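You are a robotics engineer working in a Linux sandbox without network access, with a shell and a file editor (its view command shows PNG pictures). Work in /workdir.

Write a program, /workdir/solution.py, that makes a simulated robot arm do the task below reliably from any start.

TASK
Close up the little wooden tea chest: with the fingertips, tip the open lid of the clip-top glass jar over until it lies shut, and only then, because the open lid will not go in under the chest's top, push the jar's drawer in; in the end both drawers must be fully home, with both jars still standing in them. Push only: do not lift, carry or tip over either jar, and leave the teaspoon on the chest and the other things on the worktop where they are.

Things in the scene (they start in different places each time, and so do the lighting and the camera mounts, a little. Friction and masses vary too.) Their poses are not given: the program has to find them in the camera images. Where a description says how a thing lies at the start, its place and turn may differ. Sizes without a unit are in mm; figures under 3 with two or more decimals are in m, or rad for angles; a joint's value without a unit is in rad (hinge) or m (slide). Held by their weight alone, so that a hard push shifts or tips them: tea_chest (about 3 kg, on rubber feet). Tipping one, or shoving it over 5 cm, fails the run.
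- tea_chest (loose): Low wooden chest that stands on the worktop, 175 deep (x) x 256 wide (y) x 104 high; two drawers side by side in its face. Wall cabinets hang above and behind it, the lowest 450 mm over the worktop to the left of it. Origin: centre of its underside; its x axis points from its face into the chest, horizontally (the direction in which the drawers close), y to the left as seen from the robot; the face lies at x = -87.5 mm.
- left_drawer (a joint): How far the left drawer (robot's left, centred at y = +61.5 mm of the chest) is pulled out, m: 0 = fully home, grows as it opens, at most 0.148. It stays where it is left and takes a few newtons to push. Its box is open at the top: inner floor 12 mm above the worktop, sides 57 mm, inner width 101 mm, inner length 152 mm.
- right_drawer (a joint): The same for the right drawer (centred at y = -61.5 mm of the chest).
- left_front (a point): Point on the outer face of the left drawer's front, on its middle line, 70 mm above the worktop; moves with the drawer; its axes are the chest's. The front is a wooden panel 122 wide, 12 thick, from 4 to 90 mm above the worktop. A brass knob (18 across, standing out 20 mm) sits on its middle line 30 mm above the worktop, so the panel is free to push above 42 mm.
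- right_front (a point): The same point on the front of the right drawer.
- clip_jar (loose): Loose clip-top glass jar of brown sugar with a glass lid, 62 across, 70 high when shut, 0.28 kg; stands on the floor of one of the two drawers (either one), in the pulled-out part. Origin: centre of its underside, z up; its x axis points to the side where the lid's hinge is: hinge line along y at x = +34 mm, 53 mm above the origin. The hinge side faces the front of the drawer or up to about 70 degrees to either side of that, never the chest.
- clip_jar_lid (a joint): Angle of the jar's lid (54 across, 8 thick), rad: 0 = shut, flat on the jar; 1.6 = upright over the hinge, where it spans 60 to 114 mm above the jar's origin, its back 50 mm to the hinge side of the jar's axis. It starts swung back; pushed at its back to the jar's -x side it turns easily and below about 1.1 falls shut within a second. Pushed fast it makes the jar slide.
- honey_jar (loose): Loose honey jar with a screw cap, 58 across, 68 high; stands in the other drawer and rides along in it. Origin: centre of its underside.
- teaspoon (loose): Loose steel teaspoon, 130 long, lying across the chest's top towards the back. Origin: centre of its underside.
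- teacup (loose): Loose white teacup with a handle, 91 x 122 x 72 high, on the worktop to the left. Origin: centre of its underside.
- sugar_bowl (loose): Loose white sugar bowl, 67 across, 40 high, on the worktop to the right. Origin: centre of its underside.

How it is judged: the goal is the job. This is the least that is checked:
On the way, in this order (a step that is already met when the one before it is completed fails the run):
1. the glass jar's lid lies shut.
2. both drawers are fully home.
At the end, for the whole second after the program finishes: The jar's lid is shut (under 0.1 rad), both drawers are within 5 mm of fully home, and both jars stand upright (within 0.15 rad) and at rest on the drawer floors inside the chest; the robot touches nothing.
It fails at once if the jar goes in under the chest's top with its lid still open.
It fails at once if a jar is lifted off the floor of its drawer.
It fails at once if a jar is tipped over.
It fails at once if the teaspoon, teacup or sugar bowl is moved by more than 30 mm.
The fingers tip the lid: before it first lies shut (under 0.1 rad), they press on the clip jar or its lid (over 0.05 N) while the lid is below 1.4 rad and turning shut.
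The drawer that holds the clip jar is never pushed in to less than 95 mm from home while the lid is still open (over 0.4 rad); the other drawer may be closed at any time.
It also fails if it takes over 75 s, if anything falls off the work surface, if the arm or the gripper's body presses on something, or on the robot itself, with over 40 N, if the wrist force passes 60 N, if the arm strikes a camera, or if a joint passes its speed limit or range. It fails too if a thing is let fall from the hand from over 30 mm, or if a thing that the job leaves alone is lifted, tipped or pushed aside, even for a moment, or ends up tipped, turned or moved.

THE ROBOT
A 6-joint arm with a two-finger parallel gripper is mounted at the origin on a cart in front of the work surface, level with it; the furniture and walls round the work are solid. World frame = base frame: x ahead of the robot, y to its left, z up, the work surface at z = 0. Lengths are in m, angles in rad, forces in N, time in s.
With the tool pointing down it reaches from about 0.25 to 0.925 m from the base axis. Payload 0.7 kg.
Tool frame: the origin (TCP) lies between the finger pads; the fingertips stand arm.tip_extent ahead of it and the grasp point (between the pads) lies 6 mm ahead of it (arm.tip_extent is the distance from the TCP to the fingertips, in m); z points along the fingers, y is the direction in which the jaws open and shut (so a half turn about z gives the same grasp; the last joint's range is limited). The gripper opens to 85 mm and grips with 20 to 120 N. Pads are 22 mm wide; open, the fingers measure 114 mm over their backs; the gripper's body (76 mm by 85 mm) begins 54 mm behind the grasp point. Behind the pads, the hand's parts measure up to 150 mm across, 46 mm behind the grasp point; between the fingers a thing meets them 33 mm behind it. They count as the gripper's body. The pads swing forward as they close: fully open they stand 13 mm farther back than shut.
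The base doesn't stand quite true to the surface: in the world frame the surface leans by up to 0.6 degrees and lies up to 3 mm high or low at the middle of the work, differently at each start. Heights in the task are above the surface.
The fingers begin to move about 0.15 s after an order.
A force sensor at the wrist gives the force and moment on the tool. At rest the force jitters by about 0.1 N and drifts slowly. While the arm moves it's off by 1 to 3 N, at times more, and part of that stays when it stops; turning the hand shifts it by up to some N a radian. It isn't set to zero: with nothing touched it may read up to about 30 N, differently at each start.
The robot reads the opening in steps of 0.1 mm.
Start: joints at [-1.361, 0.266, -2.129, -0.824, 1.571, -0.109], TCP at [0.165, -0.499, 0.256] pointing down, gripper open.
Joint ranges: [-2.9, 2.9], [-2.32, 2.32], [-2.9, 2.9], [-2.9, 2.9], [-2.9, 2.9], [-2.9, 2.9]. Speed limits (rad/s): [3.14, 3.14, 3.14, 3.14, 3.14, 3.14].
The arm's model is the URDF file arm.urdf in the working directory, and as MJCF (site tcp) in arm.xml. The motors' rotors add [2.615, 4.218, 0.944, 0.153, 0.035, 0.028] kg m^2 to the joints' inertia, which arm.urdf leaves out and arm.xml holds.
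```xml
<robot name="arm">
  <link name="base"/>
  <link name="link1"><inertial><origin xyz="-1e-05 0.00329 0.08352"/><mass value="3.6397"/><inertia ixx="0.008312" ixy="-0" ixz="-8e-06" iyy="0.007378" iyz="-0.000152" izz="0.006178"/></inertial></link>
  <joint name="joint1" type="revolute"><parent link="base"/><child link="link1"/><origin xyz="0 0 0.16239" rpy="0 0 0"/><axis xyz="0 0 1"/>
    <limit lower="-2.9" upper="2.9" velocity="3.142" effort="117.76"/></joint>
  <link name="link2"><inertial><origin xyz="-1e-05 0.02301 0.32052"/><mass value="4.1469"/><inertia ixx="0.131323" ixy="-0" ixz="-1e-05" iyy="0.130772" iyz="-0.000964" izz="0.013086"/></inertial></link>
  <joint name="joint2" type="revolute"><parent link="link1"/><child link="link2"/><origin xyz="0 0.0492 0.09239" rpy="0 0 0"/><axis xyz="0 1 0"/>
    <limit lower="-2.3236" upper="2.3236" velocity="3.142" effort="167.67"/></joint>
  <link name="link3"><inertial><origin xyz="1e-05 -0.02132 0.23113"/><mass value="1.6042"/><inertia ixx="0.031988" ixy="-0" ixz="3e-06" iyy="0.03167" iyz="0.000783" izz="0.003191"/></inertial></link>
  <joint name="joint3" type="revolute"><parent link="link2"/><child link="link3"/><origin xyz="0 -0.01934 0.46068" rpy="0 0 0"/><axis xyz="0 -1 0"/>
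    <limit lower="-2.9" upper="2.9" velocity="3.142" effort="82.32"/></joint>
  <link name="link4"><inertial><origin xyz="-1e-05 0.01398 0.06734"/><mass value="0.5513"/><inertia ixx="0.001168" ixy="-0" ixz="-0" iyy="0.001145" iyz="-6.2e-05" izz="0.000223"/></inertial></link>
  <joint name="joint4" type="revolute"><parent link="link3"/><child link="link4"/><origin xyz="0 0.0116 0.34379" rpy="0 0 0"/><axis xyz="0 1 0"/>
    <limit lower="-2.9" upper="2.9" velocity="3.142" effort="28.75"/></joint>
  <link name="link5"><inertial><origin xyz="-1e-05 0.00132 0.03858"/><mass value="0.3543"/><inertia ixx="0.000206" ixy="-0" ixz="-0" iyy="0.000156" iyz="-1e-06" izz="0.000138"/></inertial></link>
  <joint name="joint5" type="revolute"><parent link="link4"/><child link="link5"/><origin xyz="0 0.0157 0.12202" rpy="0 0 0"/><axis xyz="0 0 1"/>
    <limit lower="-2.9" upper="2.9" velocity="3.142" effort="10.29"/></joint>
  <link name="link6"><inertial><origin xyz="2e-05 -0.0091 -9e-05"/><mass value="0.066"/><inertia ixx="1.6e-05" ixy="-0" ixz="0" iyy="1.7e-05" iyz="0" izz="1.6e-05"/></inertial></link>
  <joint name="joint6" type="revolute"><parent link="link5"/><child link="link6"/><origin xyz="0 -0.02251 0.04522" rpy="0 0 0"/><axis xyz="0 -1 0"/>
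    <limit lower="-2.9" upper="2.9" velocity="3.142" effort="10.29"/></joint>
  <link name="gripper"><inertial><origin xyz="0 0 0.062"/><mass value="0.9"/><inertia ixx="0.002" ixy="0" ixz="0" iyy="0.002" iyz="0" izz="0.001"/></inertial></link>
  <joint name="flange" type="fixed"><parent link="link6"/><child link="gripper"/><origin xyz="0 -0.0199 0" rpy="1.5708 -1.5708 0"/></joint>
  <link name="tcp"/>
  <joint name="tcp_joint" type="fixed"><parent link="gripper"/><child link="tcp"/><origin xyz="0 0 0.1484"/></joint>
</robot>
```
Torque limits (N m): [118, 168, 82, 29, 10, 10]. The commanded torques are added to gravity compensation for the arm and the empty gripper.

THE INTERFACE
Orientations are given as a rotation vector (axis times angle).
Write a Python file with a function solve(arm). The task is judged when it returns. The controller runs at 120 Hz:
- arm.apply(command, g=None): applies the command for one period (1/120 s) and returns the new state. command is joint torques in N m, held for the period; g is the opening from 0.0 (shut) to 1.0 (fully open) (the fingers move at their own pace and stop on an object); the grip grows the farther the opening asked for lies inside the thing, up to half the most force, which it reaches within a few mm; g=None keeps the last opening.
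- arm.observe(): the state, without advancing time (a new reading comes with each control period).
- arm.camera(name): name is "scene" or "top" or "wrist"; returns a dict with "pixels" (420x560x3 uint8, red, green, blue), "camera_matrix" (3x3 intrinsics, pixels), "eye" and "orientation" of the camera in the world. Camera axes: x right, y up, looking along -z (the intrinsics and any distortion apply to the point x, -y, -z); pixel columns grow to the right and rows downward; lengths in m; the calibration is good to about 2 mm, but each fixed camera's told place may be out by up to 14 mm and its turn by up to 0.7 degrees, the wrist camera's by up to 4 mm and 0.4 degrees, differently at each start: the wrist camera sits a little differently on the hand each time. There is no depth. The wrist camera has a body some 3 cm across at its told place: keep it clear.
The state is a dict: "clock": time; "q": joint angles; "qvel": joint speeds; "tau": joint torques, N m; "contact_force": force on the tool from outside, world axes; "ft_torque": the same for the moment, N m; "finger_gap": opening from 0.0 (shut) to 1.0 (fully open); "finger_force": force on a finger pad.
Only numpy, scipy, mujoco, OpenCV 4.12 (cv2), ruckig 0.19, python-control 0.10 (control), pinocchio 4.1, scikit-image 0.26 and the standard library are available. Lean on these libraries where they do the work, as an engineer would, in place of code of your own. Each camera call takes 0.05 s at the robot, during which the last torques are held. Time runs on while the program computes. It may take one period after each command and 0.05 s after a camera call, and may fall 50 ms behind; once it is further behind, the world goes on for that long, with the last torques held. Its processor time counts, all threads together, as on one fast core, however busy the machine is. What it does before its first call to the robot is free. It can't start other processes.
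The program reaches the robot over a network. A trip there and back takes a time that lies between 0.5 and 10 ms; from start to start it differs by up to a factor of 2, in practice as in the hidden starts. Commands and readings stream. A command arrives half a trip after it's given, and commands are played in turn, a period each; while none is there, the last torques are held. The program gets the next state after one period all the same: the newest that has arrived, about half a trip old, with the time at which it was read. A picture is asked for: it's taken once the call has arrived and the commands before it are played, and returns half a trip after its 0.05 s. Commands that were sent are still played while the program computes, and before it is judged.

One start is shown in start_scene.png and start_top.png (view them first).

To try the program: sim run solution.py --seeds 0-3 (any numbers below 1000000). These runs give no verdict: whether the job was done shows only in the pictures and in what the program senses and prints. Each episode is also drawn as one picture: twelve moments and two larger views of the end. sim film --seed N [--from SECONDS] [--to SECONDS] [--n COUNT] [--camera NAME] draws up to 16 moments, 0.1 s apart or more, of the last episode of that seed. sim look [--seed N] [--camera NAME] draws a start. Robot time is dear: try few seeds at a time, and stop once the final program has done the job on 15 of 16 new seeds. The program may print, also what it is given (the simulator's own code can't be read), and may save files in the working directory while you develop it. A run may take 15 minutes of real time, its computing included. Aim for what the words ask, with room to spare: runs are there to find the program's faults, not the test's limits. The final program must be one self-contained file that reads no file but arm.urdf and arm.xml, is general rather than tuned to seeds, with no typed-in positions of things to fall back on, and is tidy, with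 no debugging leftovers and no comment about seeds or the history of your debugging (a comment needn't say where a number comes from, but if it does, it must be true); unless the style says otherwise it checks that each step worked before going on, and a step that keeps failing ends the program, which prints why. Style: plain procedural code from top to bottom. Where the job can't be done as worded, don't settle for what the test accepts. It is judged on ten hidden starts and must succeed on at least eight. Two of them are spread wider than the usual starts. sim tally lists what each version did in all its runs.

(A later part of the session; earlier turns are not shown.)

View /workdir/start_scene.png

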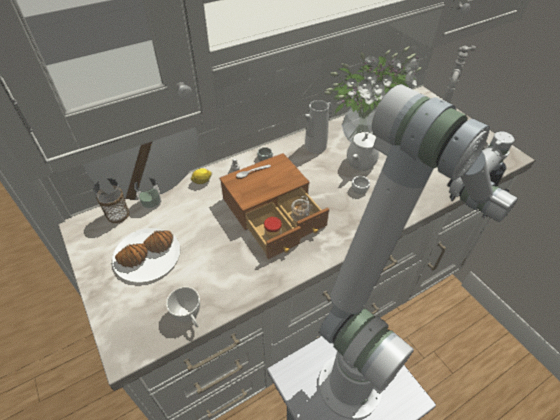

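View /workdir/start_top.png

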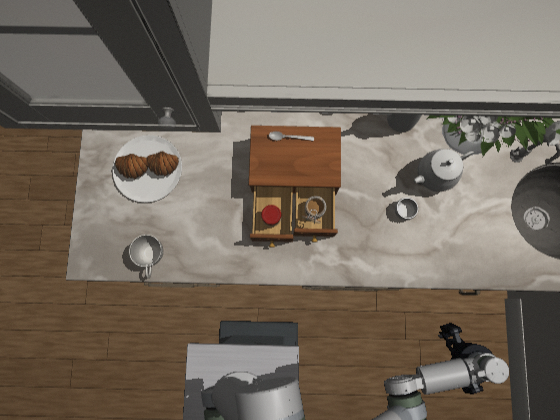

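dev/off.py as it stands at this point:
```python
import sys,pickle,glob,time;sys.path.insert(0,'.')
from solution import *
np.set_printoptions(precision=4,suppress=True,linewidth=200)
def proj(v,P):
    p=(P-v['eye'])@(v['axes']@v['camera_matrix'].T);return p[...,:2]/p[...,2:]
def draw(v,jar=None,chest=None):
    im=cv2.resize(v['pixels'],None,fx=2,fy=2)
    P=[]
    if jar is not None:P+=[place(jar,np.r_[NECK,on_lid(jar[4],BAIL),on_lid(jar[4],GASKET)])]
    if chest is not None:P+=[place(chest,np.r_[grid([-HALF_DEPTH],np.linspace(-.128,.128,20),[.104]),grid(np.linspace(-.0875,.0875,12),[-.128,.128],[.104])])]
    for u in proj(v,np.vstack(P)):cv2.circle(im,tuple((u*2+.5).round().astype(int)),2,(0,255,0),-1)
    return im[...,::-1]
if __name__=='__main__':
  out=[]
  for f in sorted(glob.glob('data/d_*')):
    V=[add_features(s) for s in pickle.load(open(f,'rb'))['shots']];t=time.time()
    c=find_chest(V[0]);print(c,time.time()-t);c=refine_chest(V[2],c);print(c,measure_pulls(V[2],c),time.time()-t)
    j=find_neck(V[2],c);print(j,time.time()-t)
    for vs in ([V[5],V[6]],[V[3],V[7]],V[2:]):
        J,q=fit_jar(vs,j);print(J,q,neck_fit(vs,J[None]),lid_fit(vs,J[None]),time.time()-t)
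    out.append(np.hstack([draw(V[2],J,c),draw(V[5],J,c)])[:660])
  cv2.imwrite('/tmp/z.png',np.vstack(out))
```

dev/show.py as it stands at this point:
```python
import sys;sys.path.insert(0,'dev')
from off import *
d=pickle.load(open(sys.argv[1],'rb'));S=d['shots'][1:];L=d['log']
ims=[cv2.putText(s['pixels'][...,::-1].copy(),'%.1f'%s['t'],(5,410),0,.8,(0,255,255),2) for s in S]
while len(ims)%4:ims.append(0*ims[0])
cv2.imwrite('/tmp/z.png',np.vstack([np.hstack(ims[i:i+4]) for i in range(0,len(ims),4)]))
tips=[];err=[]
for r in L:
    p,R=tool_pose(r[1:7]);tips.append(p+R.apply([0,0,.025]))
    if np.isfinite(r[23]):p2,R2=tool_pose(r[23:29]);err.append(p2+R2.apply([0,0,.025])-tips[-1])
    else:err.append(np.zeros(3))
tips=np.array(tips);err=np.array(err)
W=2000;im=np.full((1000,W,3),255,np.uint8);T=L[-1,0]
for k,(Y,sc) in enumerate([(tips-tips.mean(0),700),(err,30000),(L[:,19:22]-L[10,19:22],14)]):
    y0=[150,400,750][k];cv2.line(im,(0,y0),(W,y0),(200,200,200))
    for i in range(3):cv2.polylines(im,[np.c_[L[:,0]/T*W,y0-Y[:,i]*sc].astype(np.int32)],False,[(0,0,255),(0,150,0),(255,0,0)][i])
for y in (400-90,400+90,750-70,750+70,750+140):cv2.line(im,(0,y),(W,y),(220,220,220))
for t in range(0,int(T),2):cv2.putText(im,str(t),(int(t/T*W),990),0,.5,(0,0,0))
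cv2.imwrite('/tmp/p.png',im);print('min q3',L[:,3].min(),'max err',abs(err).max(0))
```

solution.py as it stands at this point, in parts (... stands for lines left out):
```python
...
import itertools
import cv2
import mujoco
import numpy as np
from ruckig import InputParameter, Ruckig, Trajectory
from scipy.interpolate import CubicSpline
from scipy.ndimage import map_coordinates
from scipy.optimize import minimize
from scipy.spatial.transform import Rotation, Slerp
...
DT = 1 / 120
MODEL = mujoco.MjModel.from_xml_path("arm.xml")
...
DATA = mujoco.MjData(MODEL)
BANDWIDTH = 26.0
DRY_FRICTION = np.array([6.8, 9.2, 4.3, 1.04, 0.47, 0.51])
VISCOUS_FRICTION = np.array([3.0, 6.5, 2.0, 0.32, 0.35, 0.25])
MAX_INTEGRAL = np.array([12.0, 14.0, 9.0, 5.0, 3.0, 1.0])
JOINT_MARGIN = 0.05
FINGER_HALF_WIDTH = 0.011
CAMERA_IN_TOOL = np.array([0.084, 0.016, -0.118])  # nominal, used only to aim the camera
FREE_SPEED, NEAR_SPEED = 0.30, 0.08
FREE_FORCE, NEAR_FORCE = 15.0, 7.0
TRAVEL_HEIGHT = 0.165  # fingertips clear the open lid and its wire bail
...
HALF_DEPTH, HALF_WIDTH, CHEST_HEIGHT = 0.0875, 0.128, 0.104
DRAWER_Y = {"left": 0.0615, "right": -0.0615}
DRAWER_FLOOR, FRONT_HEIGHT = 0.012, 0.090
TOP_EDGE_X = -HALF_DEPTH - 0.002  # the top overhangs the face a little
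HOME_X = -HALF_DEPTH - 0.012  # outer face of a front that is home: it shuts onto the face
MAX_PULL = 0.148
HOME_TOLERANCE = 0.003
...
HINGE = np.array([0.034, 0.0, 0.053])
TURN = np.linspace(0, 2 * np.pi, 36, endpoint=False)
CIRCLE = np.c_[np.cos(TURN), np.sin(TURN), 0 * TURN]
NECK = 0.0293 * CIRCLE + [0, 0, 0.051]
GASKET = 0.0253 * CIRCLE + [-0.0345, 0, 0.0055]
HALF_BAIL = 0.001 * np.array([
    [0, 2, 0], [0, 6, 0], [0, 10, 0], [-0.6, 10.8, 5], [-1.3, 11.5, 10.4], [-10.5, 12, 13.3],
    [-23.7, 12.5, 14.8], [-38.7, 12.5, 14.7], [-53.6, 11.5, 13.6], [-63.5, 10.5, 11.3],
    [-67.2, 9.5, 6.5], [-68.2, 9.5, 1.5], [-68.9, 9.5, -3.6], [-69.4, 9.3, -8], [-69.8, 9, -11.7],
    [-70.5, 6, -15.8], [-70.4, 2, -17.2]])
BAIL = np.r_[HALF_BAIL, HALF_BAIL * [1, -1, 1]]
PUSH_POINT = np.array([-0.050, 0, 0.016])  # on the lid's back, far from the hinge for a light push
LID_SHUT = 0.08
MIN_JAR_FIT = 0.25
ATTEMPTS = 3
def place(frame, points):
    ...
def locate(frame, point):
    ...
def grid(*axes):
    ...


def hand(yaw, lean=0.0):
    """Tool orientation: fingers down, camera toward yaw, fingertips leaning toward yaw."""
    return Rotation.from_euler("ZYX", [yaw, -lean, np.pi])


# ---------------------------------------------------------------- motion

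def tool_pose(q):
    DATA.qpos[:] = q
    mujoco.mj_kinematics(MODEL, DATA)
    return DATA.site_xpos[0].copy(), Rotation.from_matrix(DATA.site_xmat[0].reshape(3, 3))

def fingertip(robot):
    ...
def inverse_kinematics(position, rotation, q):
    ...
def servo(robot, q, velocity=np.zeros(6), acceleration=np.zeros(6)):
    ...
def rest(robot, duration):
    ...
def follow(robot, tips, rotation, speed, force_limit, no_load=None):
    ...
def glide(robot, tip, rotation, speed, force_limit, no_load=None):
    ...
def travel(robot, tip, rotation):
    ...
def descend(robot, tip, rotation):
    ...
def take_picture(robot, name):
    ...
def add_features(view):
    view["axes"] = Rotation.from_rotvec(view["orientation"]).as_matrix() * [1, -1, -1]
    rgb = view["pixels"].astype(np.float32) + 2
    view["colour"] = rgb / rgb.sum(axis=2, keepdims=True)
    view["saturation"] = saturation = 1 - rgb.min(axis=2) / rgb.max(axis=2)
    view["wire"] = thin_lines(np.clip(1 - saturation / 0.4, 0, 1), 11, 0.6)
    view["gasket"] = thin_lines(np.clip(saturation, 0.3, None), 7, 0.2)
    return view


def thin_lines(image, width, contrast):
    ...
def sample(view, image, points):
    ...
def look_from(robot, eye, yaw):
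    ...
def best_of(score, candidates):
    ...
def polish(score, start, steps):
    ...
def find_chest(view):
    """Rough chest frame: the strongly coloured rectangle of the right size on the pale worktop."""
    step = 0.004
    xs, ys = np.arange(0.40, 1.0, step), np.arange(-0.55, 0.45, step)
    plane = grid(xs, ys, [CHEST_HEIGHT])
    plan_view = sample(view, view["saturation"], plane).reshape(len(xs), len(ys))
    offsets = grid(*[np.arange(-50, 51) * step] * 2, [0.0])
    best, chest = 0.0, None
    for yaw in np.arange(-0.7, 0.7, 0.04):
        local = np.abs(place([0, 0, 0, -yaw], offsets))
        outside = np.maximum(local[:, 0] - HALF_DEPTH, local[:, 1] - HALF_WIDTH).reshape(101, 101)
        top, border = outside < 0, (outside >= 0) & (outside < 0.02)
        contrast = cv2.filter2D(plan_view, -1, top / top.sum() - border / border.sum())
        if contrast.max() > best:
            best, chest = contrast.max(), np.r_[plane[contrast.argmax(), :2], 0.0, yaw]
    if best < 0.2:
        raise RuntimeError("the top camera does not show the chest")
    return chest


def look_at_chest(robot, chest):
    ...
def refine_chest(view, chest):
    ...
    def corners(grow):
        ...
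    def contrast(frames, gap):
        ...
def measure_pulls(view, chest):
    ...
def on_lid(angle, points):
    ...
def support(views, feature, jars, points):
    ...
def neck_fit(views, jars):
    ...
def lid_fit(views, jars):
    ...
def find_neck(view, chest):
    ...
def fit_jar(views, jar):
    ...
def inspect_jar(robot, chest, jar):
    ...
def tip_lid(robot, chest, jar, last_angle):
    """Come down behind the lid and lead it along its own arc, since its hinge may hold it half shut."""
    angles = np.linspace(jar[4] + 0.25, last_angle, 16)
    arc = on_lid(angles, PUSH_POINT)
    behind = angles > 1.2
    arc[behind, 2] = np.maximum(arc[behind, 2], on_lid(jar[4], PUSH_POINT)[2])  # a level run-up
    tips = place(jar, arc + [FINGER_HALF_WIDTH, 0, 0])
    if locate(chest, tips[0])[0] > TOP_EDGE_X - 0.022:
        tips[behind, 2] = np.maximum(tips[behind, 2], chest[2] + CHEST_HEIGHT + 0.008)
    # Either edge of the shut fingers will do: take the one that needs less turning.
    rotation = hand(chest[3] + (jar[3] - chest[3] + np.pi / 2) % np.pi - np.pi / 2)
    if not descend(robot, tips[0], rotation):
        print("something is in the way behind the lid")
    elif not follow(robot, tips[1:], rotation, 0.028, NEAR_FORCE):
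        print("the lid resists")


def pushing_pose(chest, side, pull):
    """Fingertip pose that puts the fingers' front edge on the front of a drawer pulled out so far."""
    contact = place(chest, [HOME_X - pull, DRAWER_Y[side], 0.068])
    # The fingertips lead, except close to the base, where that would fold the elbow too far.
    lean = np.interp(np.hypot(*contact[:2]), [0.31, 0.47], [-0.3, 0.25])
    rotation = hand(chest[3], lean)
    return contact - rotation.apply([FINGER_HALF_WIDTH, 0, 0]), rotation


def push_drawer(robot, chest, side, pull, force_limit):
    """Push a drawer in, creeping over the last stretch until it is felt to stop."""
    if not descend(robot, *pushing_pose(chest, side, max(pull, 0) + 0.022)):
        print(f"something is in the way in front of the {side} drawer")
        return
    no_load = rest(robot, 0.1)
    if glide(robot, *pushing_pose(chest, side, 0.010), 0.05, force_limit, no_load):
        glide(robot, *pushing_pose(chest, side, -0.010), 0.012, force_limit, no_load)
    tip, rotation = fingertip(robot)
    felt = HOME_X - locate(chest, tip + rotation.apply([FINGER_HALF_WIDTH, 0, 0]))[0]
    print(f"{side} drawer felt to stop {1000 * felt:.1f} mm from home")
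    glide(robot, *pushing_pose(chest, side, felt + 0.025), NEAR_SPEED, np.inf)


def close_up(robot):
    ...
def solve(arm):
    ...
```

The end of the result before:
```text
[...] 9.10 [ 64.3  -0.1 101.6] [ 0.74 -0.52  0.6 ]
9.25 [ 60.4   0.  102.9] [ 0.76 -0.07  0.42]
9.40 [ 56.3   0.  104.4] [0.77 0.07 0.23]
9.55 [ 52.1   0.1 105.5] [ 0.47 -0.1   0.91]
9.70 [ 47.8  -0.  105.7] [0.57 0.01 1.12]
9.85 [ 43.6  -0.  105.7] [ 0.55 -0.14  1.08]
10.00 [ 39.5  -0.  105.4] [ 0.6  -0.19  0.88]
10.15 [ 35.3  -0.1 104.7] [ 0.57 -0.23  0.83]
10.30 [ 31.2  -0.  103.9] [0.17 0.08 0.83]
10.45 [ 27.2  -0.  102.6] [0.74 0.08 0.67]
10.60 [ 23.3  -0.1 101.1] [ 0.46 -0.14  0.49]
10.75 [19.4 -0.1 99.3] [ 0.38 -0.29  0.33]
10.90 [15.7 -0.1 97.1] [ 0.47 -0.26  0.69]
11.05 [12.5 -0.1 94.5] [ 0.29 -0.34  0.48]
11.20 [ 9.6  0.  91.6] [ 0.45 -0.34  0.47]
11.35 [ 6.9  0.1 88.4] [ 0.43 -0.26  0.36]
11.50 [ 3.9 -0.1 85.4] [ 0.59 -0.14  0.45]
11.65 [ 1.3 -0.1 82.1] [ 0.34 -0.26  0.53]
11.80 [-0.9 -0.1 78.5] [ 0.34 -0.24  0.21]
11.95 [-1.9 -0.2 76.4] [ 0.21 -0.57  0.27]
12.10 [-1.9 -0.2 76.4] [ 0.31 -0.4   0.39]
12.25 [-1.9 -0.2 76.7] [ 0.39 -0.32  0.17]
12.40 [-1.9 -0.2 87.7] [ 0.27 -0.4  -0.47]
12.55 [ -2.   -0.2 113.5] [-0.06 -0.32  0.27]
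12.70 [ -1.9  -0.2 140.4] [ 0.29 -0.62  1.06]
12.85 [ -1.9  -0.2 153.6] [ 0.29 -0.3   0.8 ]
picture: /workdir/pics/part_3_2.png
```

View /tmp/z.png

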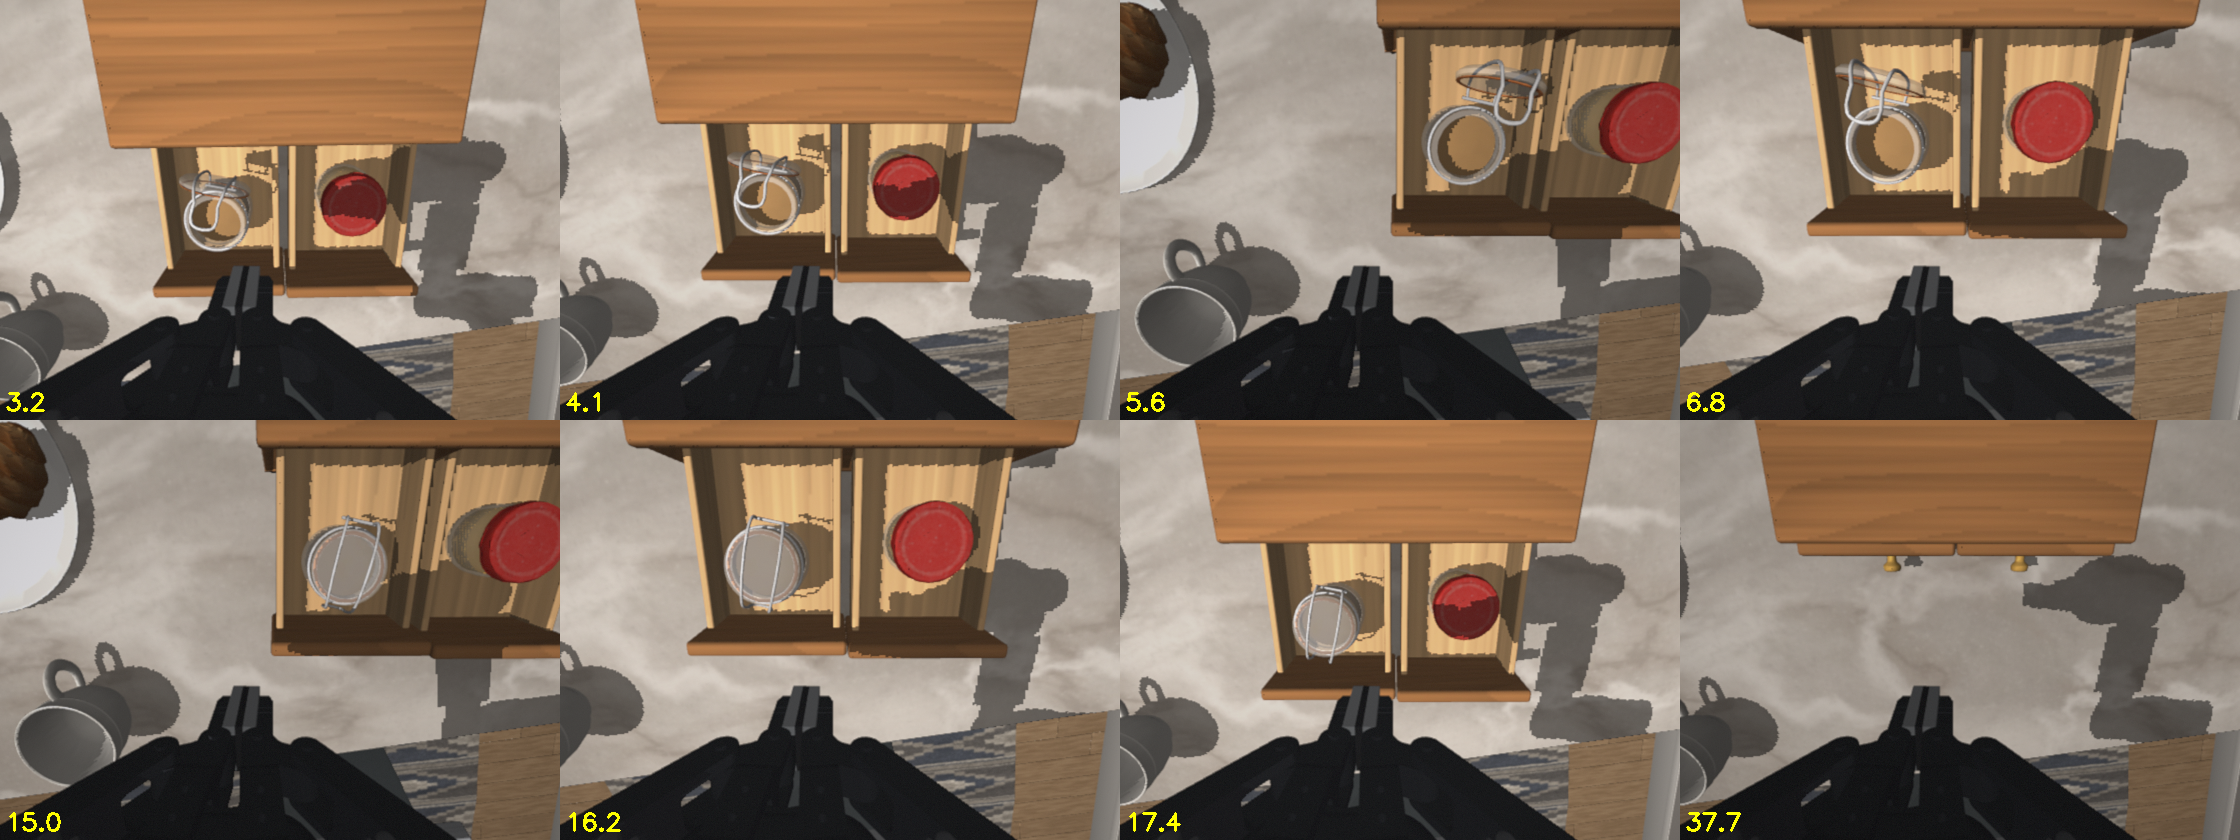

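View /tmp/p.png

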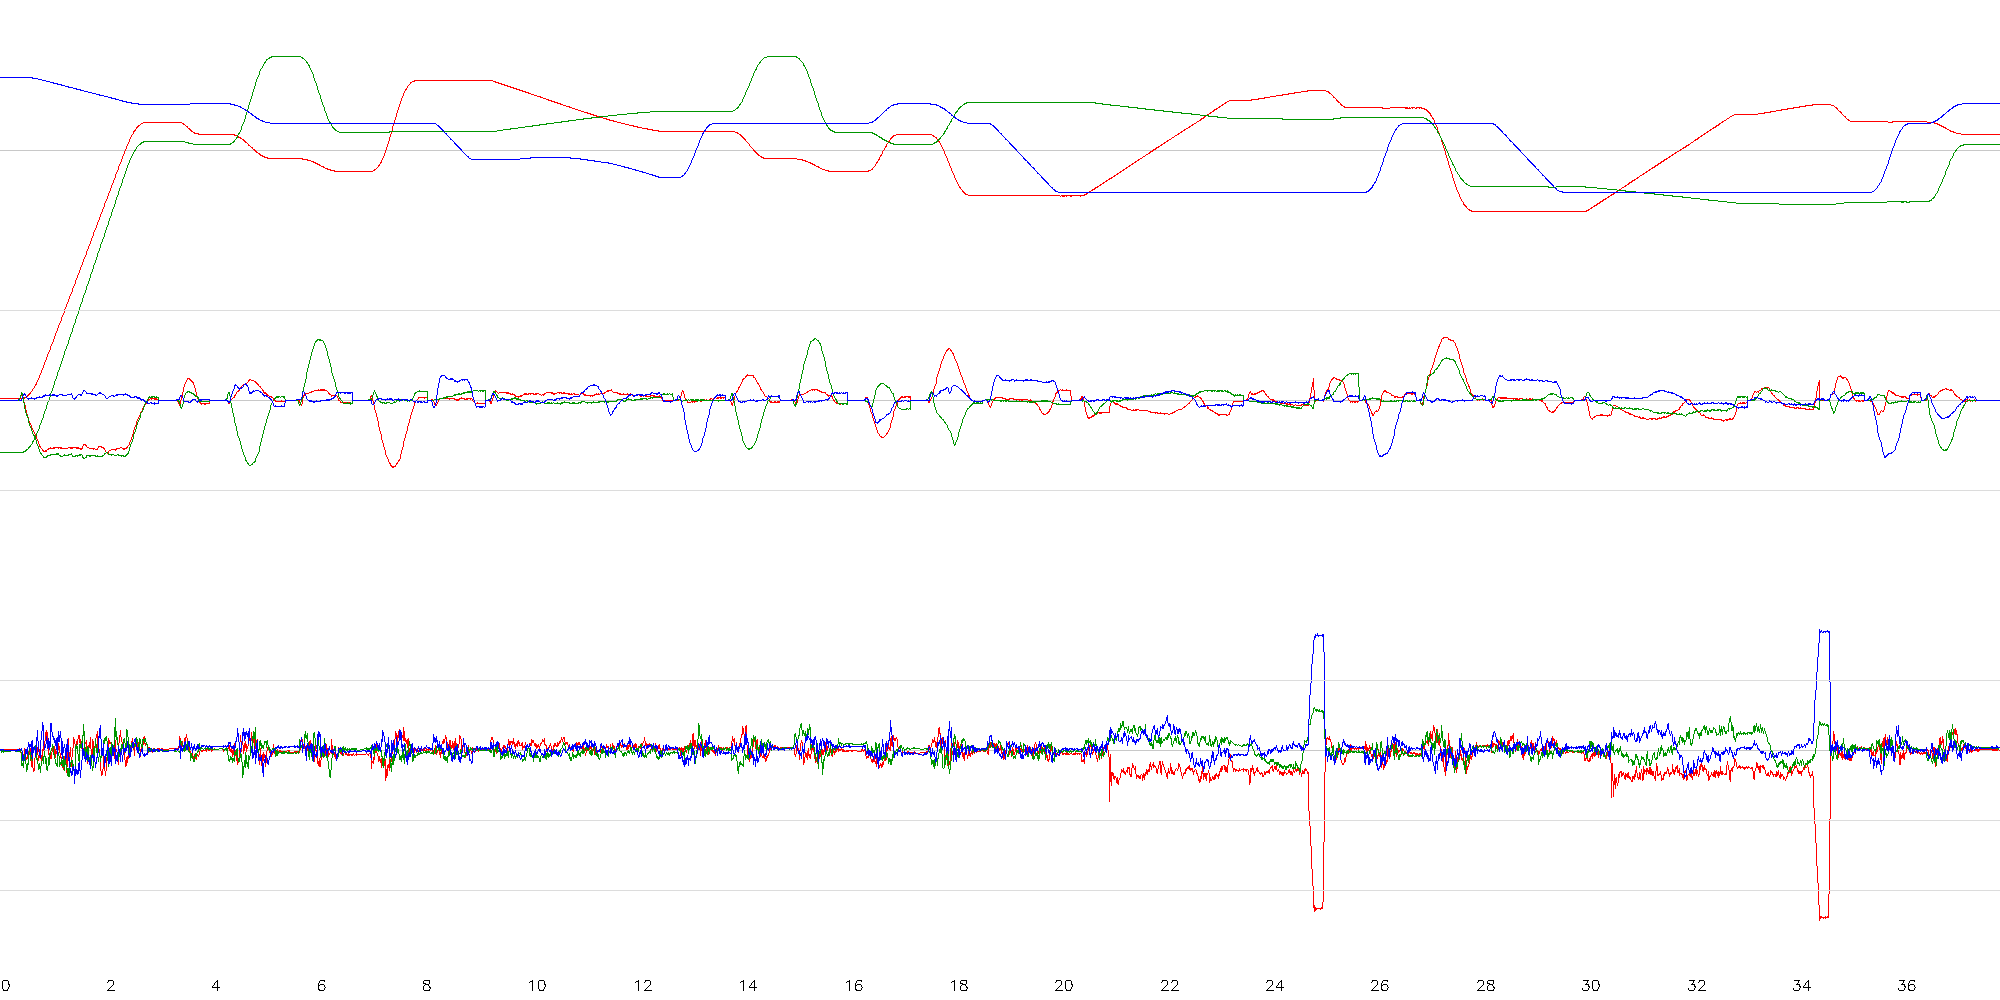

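```bash
cd /workdir; for s in $(seq 10 39); do sim look --seed $s --camera top; done | sed 's/picture: //' > /tmp/list; python - <<'E'
import sys;sys.path.insert(0,'dev')
from off import *
ims=[]
for k,f in enumerate(open('/tmp/list').read().split()):
    im=cv2.imread(f)
    v=add_features(dict(camera_matrix=np.array([[465.5463,0,281.463],[0,465.5463,203.0727],[0,0,1]]),eye=np.array([ 0.3106, -0.101 ,  1.3724]),orientation=np.array([ 0.1263, -0.1271, -1.5859]),pixels=im[...,::-1].copy()))
    c=find_chest(v);print(10+k,c)
    im=cv2.resize(im,None,fx=1.5,fy=1.5,interpolation=cv2.INTER_CUBIC)
    u=proj(v,place(c,[[-.0875,-.128,.104],[.0875,-.128,.104],[.0875,.128,.104],[-.0875,.128,.104]]))*1.5
    cv2.polylines(im,[u.astype(np.int32)],True,(0,255,0))
    ims.append(cv2.putText(im[130:440,260:600].copy(),str(10+k),(3,20),0,.7,(255,0,0),2))
cv2.imwrite('/tmp/z.png',np.vstack([np.hstack(ims[i:i+6]) for i in range(0,30,6)]))
E
cat > dev/stress.py <<'E'
import sys;sys.path.insert(0,'dev')
from off import *
for f in sorted(glob.glob('data/r_*')):
  S=pickle.load(open(f,'rb'))['shots'];print(f,len(S))
  for gain in ([1,1,1],[.5,.5,.5],[1.5,1.5,1.5],[1.1,1,.85],[.9,1,1.12]):
    V=[add_features(dict(s,pixels=np.clip(s['pixels']*np.array(gain),0,255).astype(np.uint8))) for s in S]
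    c=refine_chest(V[2],refine_chest(V[1],find_chest(V[0])));out=[]
    j=find_neck(V[2],c)
    for vs in (V[3:5],V[5:7]):
        j,q=fit_jar(vs,j)
        G=grid(*j[:3,None],np.arange(-np.pi,np.pi,.06),np.arange(0,2.3,.05));sc=lid_fit(vs,G)
        far=(abs(G[:,4]-j[4])>.3)
        out.append('yaw %.2f lid %.2f neck %.2f lid %.2f (bail %.2f) rival %.2f'%(j[3],j[4],neck_fit(vs,j[None])[0],lid_fit(vs,j[None])[0],support(vs,'wire',j[None],on_lid(j[4],BAIL))[0],sc[far].max()))
    print(gain,c,' | '.join(out),np.array([*measure_pulls(V[-2],c).values(),*measure_pulls(V[-1],refine_chest(V[-1],c)).values()])*1000)
E
python dev/stress.py
```

View /tmp/z.png

```text
10 [ 0.608 -0.254  0.    -0.14 ]
11 [ 0.572 -0.246  0.    -0.22 ]
12 [ 0.624 -0.102  0.    -0.18 ]
13 [ 0.64  -0.186  0.    -0.1  ]
14 [ 0.572 -0.242  0.     0.14 ]
15 [ 0.62  -0.178  0.    -0.26 ]
16 [ 0.628 -0.266  0.    -0.06 ]
17 [ 0.624 -0.174  0.    -0.06 ]
18 [ 0.608 -0.154  0.    -0.22 ]
19 [ 0.66  -0.062  0.    -0.18 ]
20 [ 0.624 -0.19   0.     0.02 ]
21 [ 0.584 -0.19   0.    -0.22 ]
22 [ 0.532 -0.27   0.     0.02 ]
23 [ 0.66  -0.166  0.    -0.22 ]
24 [ 0.592 -0.254  0.    -0.02 ]
25 [ 0.612 -0.13   0.    -0.1  ]
26 [ 0.596 -0.274  0.     0.06 ]
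27 [ 0.652 -0.21   0.    -0.1  ]
28 [ 0.672 -0.07   0.    -0.14 ]
29 [ 0.6   -0.254  0.    -0.14 ]
30 [ 0.628 -0.17   0.    -0.02 ]
31 [ 0.644 -0.218  0.     0.06 ]
32 [ 0.624 -0.166  0.    -0.1  ]
33 [ 0.592 -0.222  0.    -0.22 ]
34 [ 0.636 -0.05   0.     0.06 ]
35 [ 0.636 -0.238  0.     0.14 ]
36 [ 0.588 -0.202  0.    -0.1  ]
37 [ 0.612 -0.234  0.     0.06 ]
38 [ 0.564 -0.29   0.    -0.06 ]
39 [ 0.632 -0.206  0.    -0.06 ]
data/r_290099.pkl 9
[1, 1, 1] [ 0.6992 -0.101   0.0008 -0.1664] yaw -0.38 lid 1.64 neck 0.89 lid 0.68 (bail 0.84) rival 0.24 | yaw -0.38 lid -0.02 neck 0.69 lid 0.37 (bail 0.73) rival 0.17 [126.   128.25   0.    -0.25]
[0.5, 0.5, 0.5] [ 0.6992 -0.101   0.0008 -0.1664] yaw -0.38 lid 1.64 neck 0.89 lid 0.68 (bail 0.84) rival 0.25 | yaw -0.38 lid -0.02 neck 0.69 lid 0.37 (bail 0.73) rival 0.17 [126.   128.25   0.    -0.25]
[1.5, 1.5, 1.5] [ 0.6991 -0.101   0.0009 -0.1659] yaw -0.38 lid 1.64 neck 0.89 lid 0.72 (bail 0.82) rival 0.26 | yaw -0.38 lid -0.01 neck 0.72 lid 0.38 (bail 0.75) rival 0.17 [126.   128.25   0.    -0.25]
[1.1, 1, 0.85] [ 0.6992 -0.101   0.0008 -0.1665] yaw -0.38 lid 1.64 neck 0.51 lid 0.48 (bail 0.47) rival 0.15 | yaw -0.38 lid -0.02 neck 0.43 lid 0.38 (bail 0.39) rival 0.15 [126.25 128.25   0.    -0.25]
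[0.9, 1, 1.12] [ 0.6994 -0.101   0.0003 -0.1662] yaw -0.35 lid 1.57 neck 0.62 lid 0.31 (bail 0.42) rival 0.23 | yaw -0.41 lid 0.04 neck 0.28 lid 0.22 (bail 0.44) rival 0.16 [126.5  128.75   0.     0.  ]
data/r_293006.pkl 9
[1, 1, 1] [ 0.6503 -0.2023  0.0007  0.0329] yaw 2.26 lid 1.72 neck 0.87 lid 0.72 (bail 0.83) rival 0.28 | yaw 2.25 lid -0.01 neck 0.55 lid 0.35 (bail 0.70) rival 0.23 [115.5  121.5   -0.25  -0.25]
[0.5, 0.5, 0.5] [ 0.6502 -0.2023  0.0008  0.0333] yaw 2.26 lid 1.72 neck 0.87 lid 0.71 (bail 0.83) rival 0.28 | yaw 2.25 lid -0.01 neck 0.55 lid 0.35 (bail 0.70) rival 0.23 [115.25 121.5   -0.25  -0.25]
[1.5, 1.5, 1.5] [ 0.6502 -0.2023  0.0009  0.0329] yaw 2.26 lid 1.72 neck 0.80 lid 0.74 (bail 0.82) rival 0.28 | yaw 2.25 lid -0.03 neck 0.74 lid 0.34 (bail 0.69) rival 0.26 [115.25 121.25  -0.5   -0.5 ]
[1.1, 1, 0.85] [ 0.6502 -0.2023  0.0008  0.0333] yaw 2.26 lid 1.72 neck 0.51 lid 0.54 (bail 0.45) rival 0.17 | yaw 2.25 lid -0.01 neck 0.42 lid 0.35 (bail 0.40) rival 0.19 [115.5  121.5    0.    -0.25]
[0.9, 1, 1.12] [ 0.6506 -0.2023  0.      0.0333] yaw 2.25 lid 1.91 neck 0.57 lid 0.29 (bail 0.42) rival 0.22 | yaw 2.31 lid 2.30 neck 0.28 lid 0.17 (bail 0.28) rival 0.15 [116.   122.25  -0.25   0.  ]
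data/r_311140.pkl 9
[1, 1, 1] [ 0.6853 -0.1808  0.0008 -0.1642] yaw 3.08 lid 1.58 neck 0.91 lid 0.69 (bail 0.83) rival 0.29 | yaw 3.08 lid -0.02 neck 0.73 lid 0.38 (bail 0.76) rival 0.23 [127.   122.25  -0.25   0.  ]
[0.5, 0.5, 0.5] [ 0.6853 -0.1808  0.0007 -0.1641] yaw 3.08 lid 1.58 neck 0.91 lid 0.69 (bail 0.84) rival 0.29 | yaw 3.08 lid -0.02 neck 0.73 lid 0.38 (bail 0.77) rival 0.23 [127.   122.25   0.     0.  ]
[1.5, 1.5, 1.5] [ 0.685  -0.1809  0.001  -0.1656] yaw 3.08 lid 1.58 neck 0.91 lid 0.72 (bail 0.83) rival 0.30 | yaw 3.08 lid -0.03 neck 0.80 lid 0.38 (bail 0.77) rival 0.22 [127.   122.    -0.25  -0.25]
[1.1, 1, 0.85] [ 0.6852 -0.1808  0.0008 -0.1647] yaw 3.08 lid 1.58 neck 0.54 lid 0.50 (bail 0.46) rival 0.19 | yaw 3.08 lid -0.02 neck 0.46 lid 0.40 (bail 0.41) rival 0.20 [127.   122.25   0.    -0.25]
[0.9, 1, 1.12] [ 0.6854 -0.1809  0.0001 -0.164 ] yaw 3.10 lid 1.69 neck 0.64 lid 0.24 (bail 0.37) rival 0.20 | yaw -0.05 lid 0.16 neck 0.26 lid 0.17 (bail 0.35) rival 0.14 [127.5  122.75   0.     0.  ]
```

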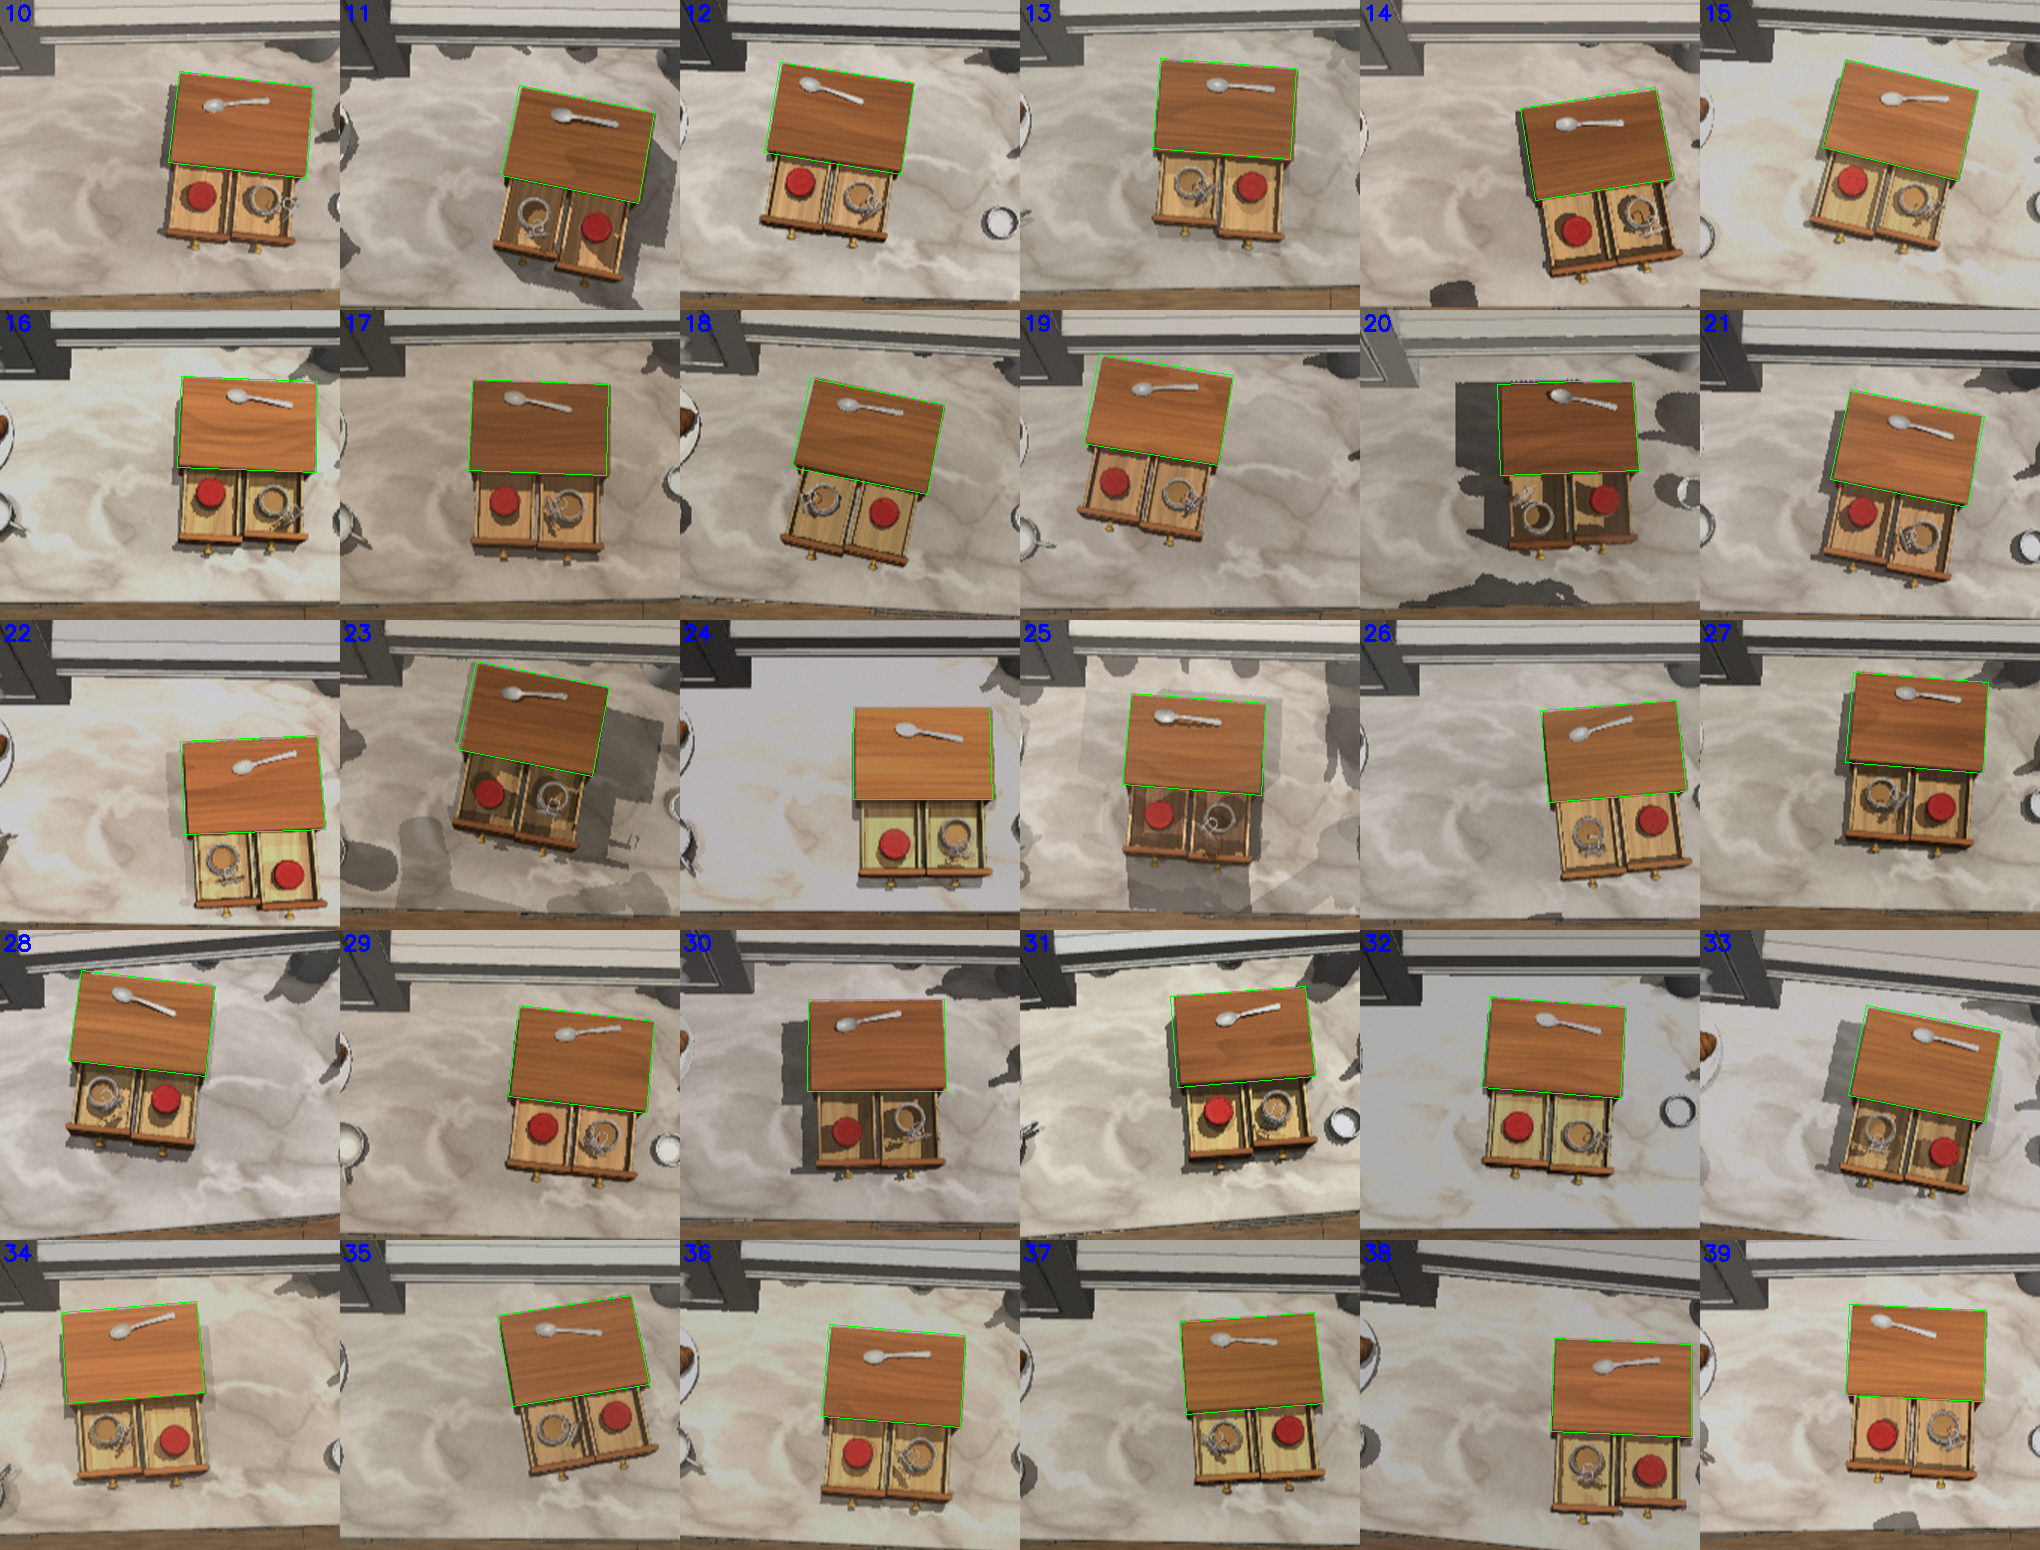

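```bash
cd /workdir; python - <<'E'
s=open('solution.py').read()
def rep(a,b,n=1):
    global s
    assert s.count(a)==n,(a,s.count(a))
    s=s.replace(a,b)
def between(a,b,new):
    global s
    i=s.index(a);j=s.index(b,i);s=s[:i]+new+s[j:]
between('    view["saturation"] = ','    return view','''    view["warmth"] = warmth = 1 - rgb[..., 2] / rgb[..., 0]  # steel is near 0, wood 0.45 to 0.65
    view["wire"] = thin_lines(-np.minimum(warmth, 0.4), 11, 0.24)
    view["gasket"] = thin_lines(np.maximum(warmth, 0.3), 7, 0.2)
''')
s=s.replace('saturation','warmth').replace('strongly coloured rectangle','warm-coloured rectangle')
between('def hand(','# ---------------------------------------------------------------- motion','''def hand(yaw, lean=0.0, toward=0.0):
    """Tool orientation: fingers down, camera facing yaw, fingertips leaning toward a bearing."""
    return (Rotation.from_rotvec(lean * np.array([np.sin(toward), -np.cos(toward), 0]))
            * Rotation.from_euler("ZX", [yaw, np.pi]))


def most_lean(tip):
    """How far the fingertips may lean away from the base without folding the elbow too far."""
    return np.interp(np.hypot(*tip[:2]), [0.29, 0.47], [-0.37, 0.25])


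''')
between('    # Either edge of','def pushing_pose','''    # Either edge of the shut fingers will do: take the one that twists the wrist less.
    bearing = np.arctan2(jar[1], jar[0])
    yaw = bearing + (jar[3] - bearing + np.pi / 2) % np.pi - np.pi / 2
    first, last = (hand(yaw, min(most_lean(tip), 0.0), bearing) for tip in tips[[0, -1]])
    if not descend(robot, tips[0], first):
        print("something is in the way behind the lid")
    elif not follow(robot, tips[1:], last, 0.028, NEAR_FORCE):
        print("the lid resists")


''')
between('    # The fingertips lead, except','    return contact','''    rotation = hand(chest[3], most_lean(contact), chest[3])
''')
rep("side, -0.010), 0.012","side, -0.013), 0.012")
open('solution.py','w').write(s)
E
python dev/stress.py | cut -c1-230
cat > dev/reach.py <<'E'
import sys;sys.path.insert(0,'dev')
import off,solution as S,numpy as np,io,contextlib
np.set_printoptions(precision=2,suppress=True,linewidth=200)
class A:
    tip_extent=.025
Q=[]
def servo(r,q,v=np.zeros(6),a=None): r['state']=dict(r['state'],q=q);Q.append(np.r_[q,v])
S.servo=servo;S.rest=lambda r,d:np.zeros(3);S.take_picture=lambda r,n:None;S.DT=1/20
rng=np.random.default_rng(0);res=[]
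for k in range(300):
    c=np.array([rng.uniform(.54,.76),rng.uniform(-.34,.02),0,rng.uniform(-.4,.4)]);pull=rng.uniform(.11,.148)
    j=np.r_[S.place(c,[-rng.uniform(.13,.18),rng.choice([-1,1])*.0615+rng.uniform(-.015,.015),.012]),rng.uniform(-3.14,3.14),rng.uniform(1.55,1.85)]
    S.fit_jar=lambda v,jar:(jar,1)
    r=dict(arm=A(),state=dict(q=np.array([-1.361,.266,-2.129,-.824,1.571,-.109]),contact_force=np.zeros(3),clock=0));Q.clear();st=''
    try:
      with contextlib.redirect_stdout(io.StringIO()):
        st='look';S.look_at_chest(r,c);S.inspect_jar(r,c,j);st='lid';S.tip_lid(r,c,j,.15);st='look2';S.inspect_jar(r,c,j);S.look_at_chest(r,c)
        for s in S.DRAWER_Y:st=s;S.push_drawer(r,c,s,pull,12)
        S.look_at_chest(r,c)
      q=np.array(Q);res.append(np.r_[c[[0,1,3]],q[:,2].min(),abs(q[:,3]).max(),abs(q[:,5]).max(),abs(q[:,6:]).max()])
    except RuntimeError as e:print(c,pull,st,e)
res=np.array(res);print(res[np.argsort(res[:,3])[:12]],res[:,3:].max(0))
E
python dev/reach.py
python - <<'E'
import sys;sys.path.insert(0,'dev')
from off import *
ims=[]
for f in sorted(glob.glob('data/r_*')):
    v=add_features(pickle.load(open(f,'rb'))['shots'][-2]);w=np.median(v['colour'][20:90,150:400],axis=(0,1));D=np.linalg.norm(v['colour']-w,axis=2)
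    ims.append(cv2.applyColorMap(np.clip(D/.12*255,0,255).astype(np.uint8),cv2.COLORMAP_JET));print(np.median(D[325:345,410:450]),np.median(D[335:355,490:520]))
cv2.imwrite('/tmp/z.png',np.hstack(ims))
E
```

View /tmp/z.png

```text
data/r_290099.pkl 9
[1, 1, 1] [ 0.6992 -0.101   0.0008 -0.1664] yaw -0.38 lid 1.64 neck 0.89 lid 0.68 (bail 0.84) rival 0.24 | yaw -0.38 lid -0.02 neck 0.69 lid 0.37 (bail 0.73) rival 0.17 [126.   128.25   0.    -0.25]
[0.5, 0.5, 0.5] [ 0.6992 -0.101   0.0008 -0.1664] yaw -0.38 lid 1.64 neck 0.89 lid 0.68 (bail 0.84) rival 0.25 | yaw -0.38 lid -0.02 neck 0.69 lid 0.37 (bail 0.73) rival 0.17 [126.   128.25   0.    -0.25]
[1.5, 1.5, 1.5] [ 0.6991 -0.101   0.0009 -0.1659] yaw -0.38 lid 1.64 neck 0.89 lid 0.72 (bail 0.82) rival 0.26 | yaw -0.38 lid -0.01 neck 0.72 lid 0.38 (bail 0.75) rival 0.17 [126.   128.25   0.    -0.25]
[1.1, 1, 0.85] [ 0.6992 -0.101   0.0008 -0.1665] yaw -0.38 lid 1.64 neck 0.51 lid 0.48 (bail 0.47) rival 0.15 | yaw -0.38 lid -0.02 neck 0.43 lid 0.38 (bail 0.39) rival 0.15 [126.25 128.25   0.    -0.25]
[0.9, 1, 1.12] [ 0.6991 -0.101   0.0008 -0.1665] yaw -0.38 lid 1.64 neck 0.93 lid 0.65 (bail 0.88) rival 0.27 | yaw -0.38 lid -0.02 neck 0.78 lid 0.40 (bail 0.81) rival 0.18 [126.   128.25   0.    -0.25]
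data/r_293006.pkl 9
[1, 1, 1] [ 0.6503 -0.2023  0.0007  0.0329] yaw 2.26 lid 1.72 neck 0.87 lid 0.72 (bail 0.83) rival 0.28 | yaw 2.25 lid -0.01 neck 0.55 lid 0.35 (bail 0.70) rival 0.23 [115.5  121.5   -0.25  -0.25]
[0.5, 0.5, 0.5] [ 0.6502 -0.2023  0.0008  0.0333] yaw 2.26 lid 1.72 neck 0.87 lid 0.71 (bail 0.83) rival 0.28 | yaw 2.25 lid -0.01 neck 0.55 lid 0.35 (bail 0.70) rival 0.23 [115.25 121.5   -0.25  -0.25]
[1.5, 1.5, 1.5] [ 0.6502 -0.2023  0.0009  0.0329] yaw 2.26 lid 1.72 neck 0.80 lid 0.74 (bail 0.82) rival 0.28 | yaw 2.25 lid -0.03 neck 0.74 lid 0.34 (bail 0.69) rival 0.26 [115.25 121.25  -0.5   -0.5 ]
[1.1, 1, 0.85] [ 0.6502 -0.2023  0.0008  0.0333] yaw 2.26 lid 1.72 neck 0.51 lid 0.54 (bail 0.45) rival 0.17 | yaw 2.25 lid -0.01 neck 0.42 lid 0.35 (bail 0.40) rival 0.19 [115.5  121.5    0.    -0.25]
[0.9, 1, 1.12] [ 0.6502 -0.2023  0.0008  0.0332] yaw 2.26 lid 1.72 neck 0.93 lid 0.66 (bail 0.88) rival 0.30 | yaw 2.25 lid -0.01 neck 0.68 lid 0.38 (bail 0.76) rival 0.26 [115.25 121.5   -0.25  -0.25]
data/r_311140.pkl 9
[1, 1, 1] [ 0.6853 -0.1808  0.0008 -0.1642] yaw 3.08 lid 1.58 neck 0.91 lid 0.69 (bail 0.83) rival 0.29 | yaw 3.08 lid -0.02 neck 0.73 lid 0.38 (bail 0.77) rival 0.23 [127.   122.25  -0.25   0.  ]
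[0.5, 0.5, 0.5] [ 0.6853 -0.1808  0.0008 -0.1641] yaw 3.08 lid 1.58 neck 0.91 lid 0.69 (bail 0.84) rival 0.29 | yaw 3.08 lid -0.02 neck 0.73 lid 0.38 (bail 0.77) rival 0.23 [127.   122.25  -0.25   0.  ]
[1.5, 1.5, 1.5] [ 0.685  -0.1809  0.001  -0.1656] yaw 3.08 lid 1.58 neck 0.91 lid 0.72 (bail 0.83) rival 0.30 | yaw 3.08 lid -0.03 neck 0.80 lid 0.38 (bail 0.77) rival 0.22 [127.   122.    -0.25  -0.25]
[1.1, 1, 0.85] [ 0.6852 -0.1808  0.0008 -0.1647] yaw 3.08 lid 1.58 neck 0.54 lid 0.50 (bail 0.46) rival 0.19 | yaw 3.08 lid -0.02 neck 0.46 lid 0.40 (bail 0.41) rival 0.20 [127.   122.25   0.    -0.25]
[0.9, 1, 1.12] [ 0.6853 -0.1808  0.0008 -0.164 ] yaw 3.08 lid 1.58 neck 0.94 lid 0.61 (bail 0.87) rival 0.28 | yaw 3.08 lid -0.02 neck 0.79 lid 0.42 (bail 0.84) rival 0.23 [127.   122.25  -0.25  -0.25]
[[ 0.54 -0.1   0.21 -2.82  1.97  0.95  1.54]
 [ 0.54 -0.06  0.38 -2.77  1.91  1.41  1.51]
 [ 0.54 -0.07  0.37 -2.77  1.92  1.27  1.74]
 [ 0.58 -0.13  0.37 -2.76  1.95  1.26  1.85]
 [ 0.57 -0.09  0.26 -2.73  2.04  1.    1.21]
 [ 0.54 -0.08  0.17 -2.73  2.    1.03  1.17]
 [ 0.57 -0.07  0.22 -2.72  2.07  0.87  1.55]
 [ 0.55 -0.08 -0.39 -2.71  2.08  0.57  1.88]
 [ 0.54 -0.06 -0.09 -2.71  2.09  0.78  1.84]
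 [ 0.59 -0.08  0.28 -2.71  2.04  1.    1.55]
 [ 0.55 -0.22 -0.06 -2.71  2.08  0.84  1.72]
 [ 0.57 -0.03  0.18 -2.71  2.1   1.62  1.62]] [-2.21  2.13  1.84  1.95]
0.1647766 0.078996904
0.07320736 0.16383168
0.16744906 0.08969817
```

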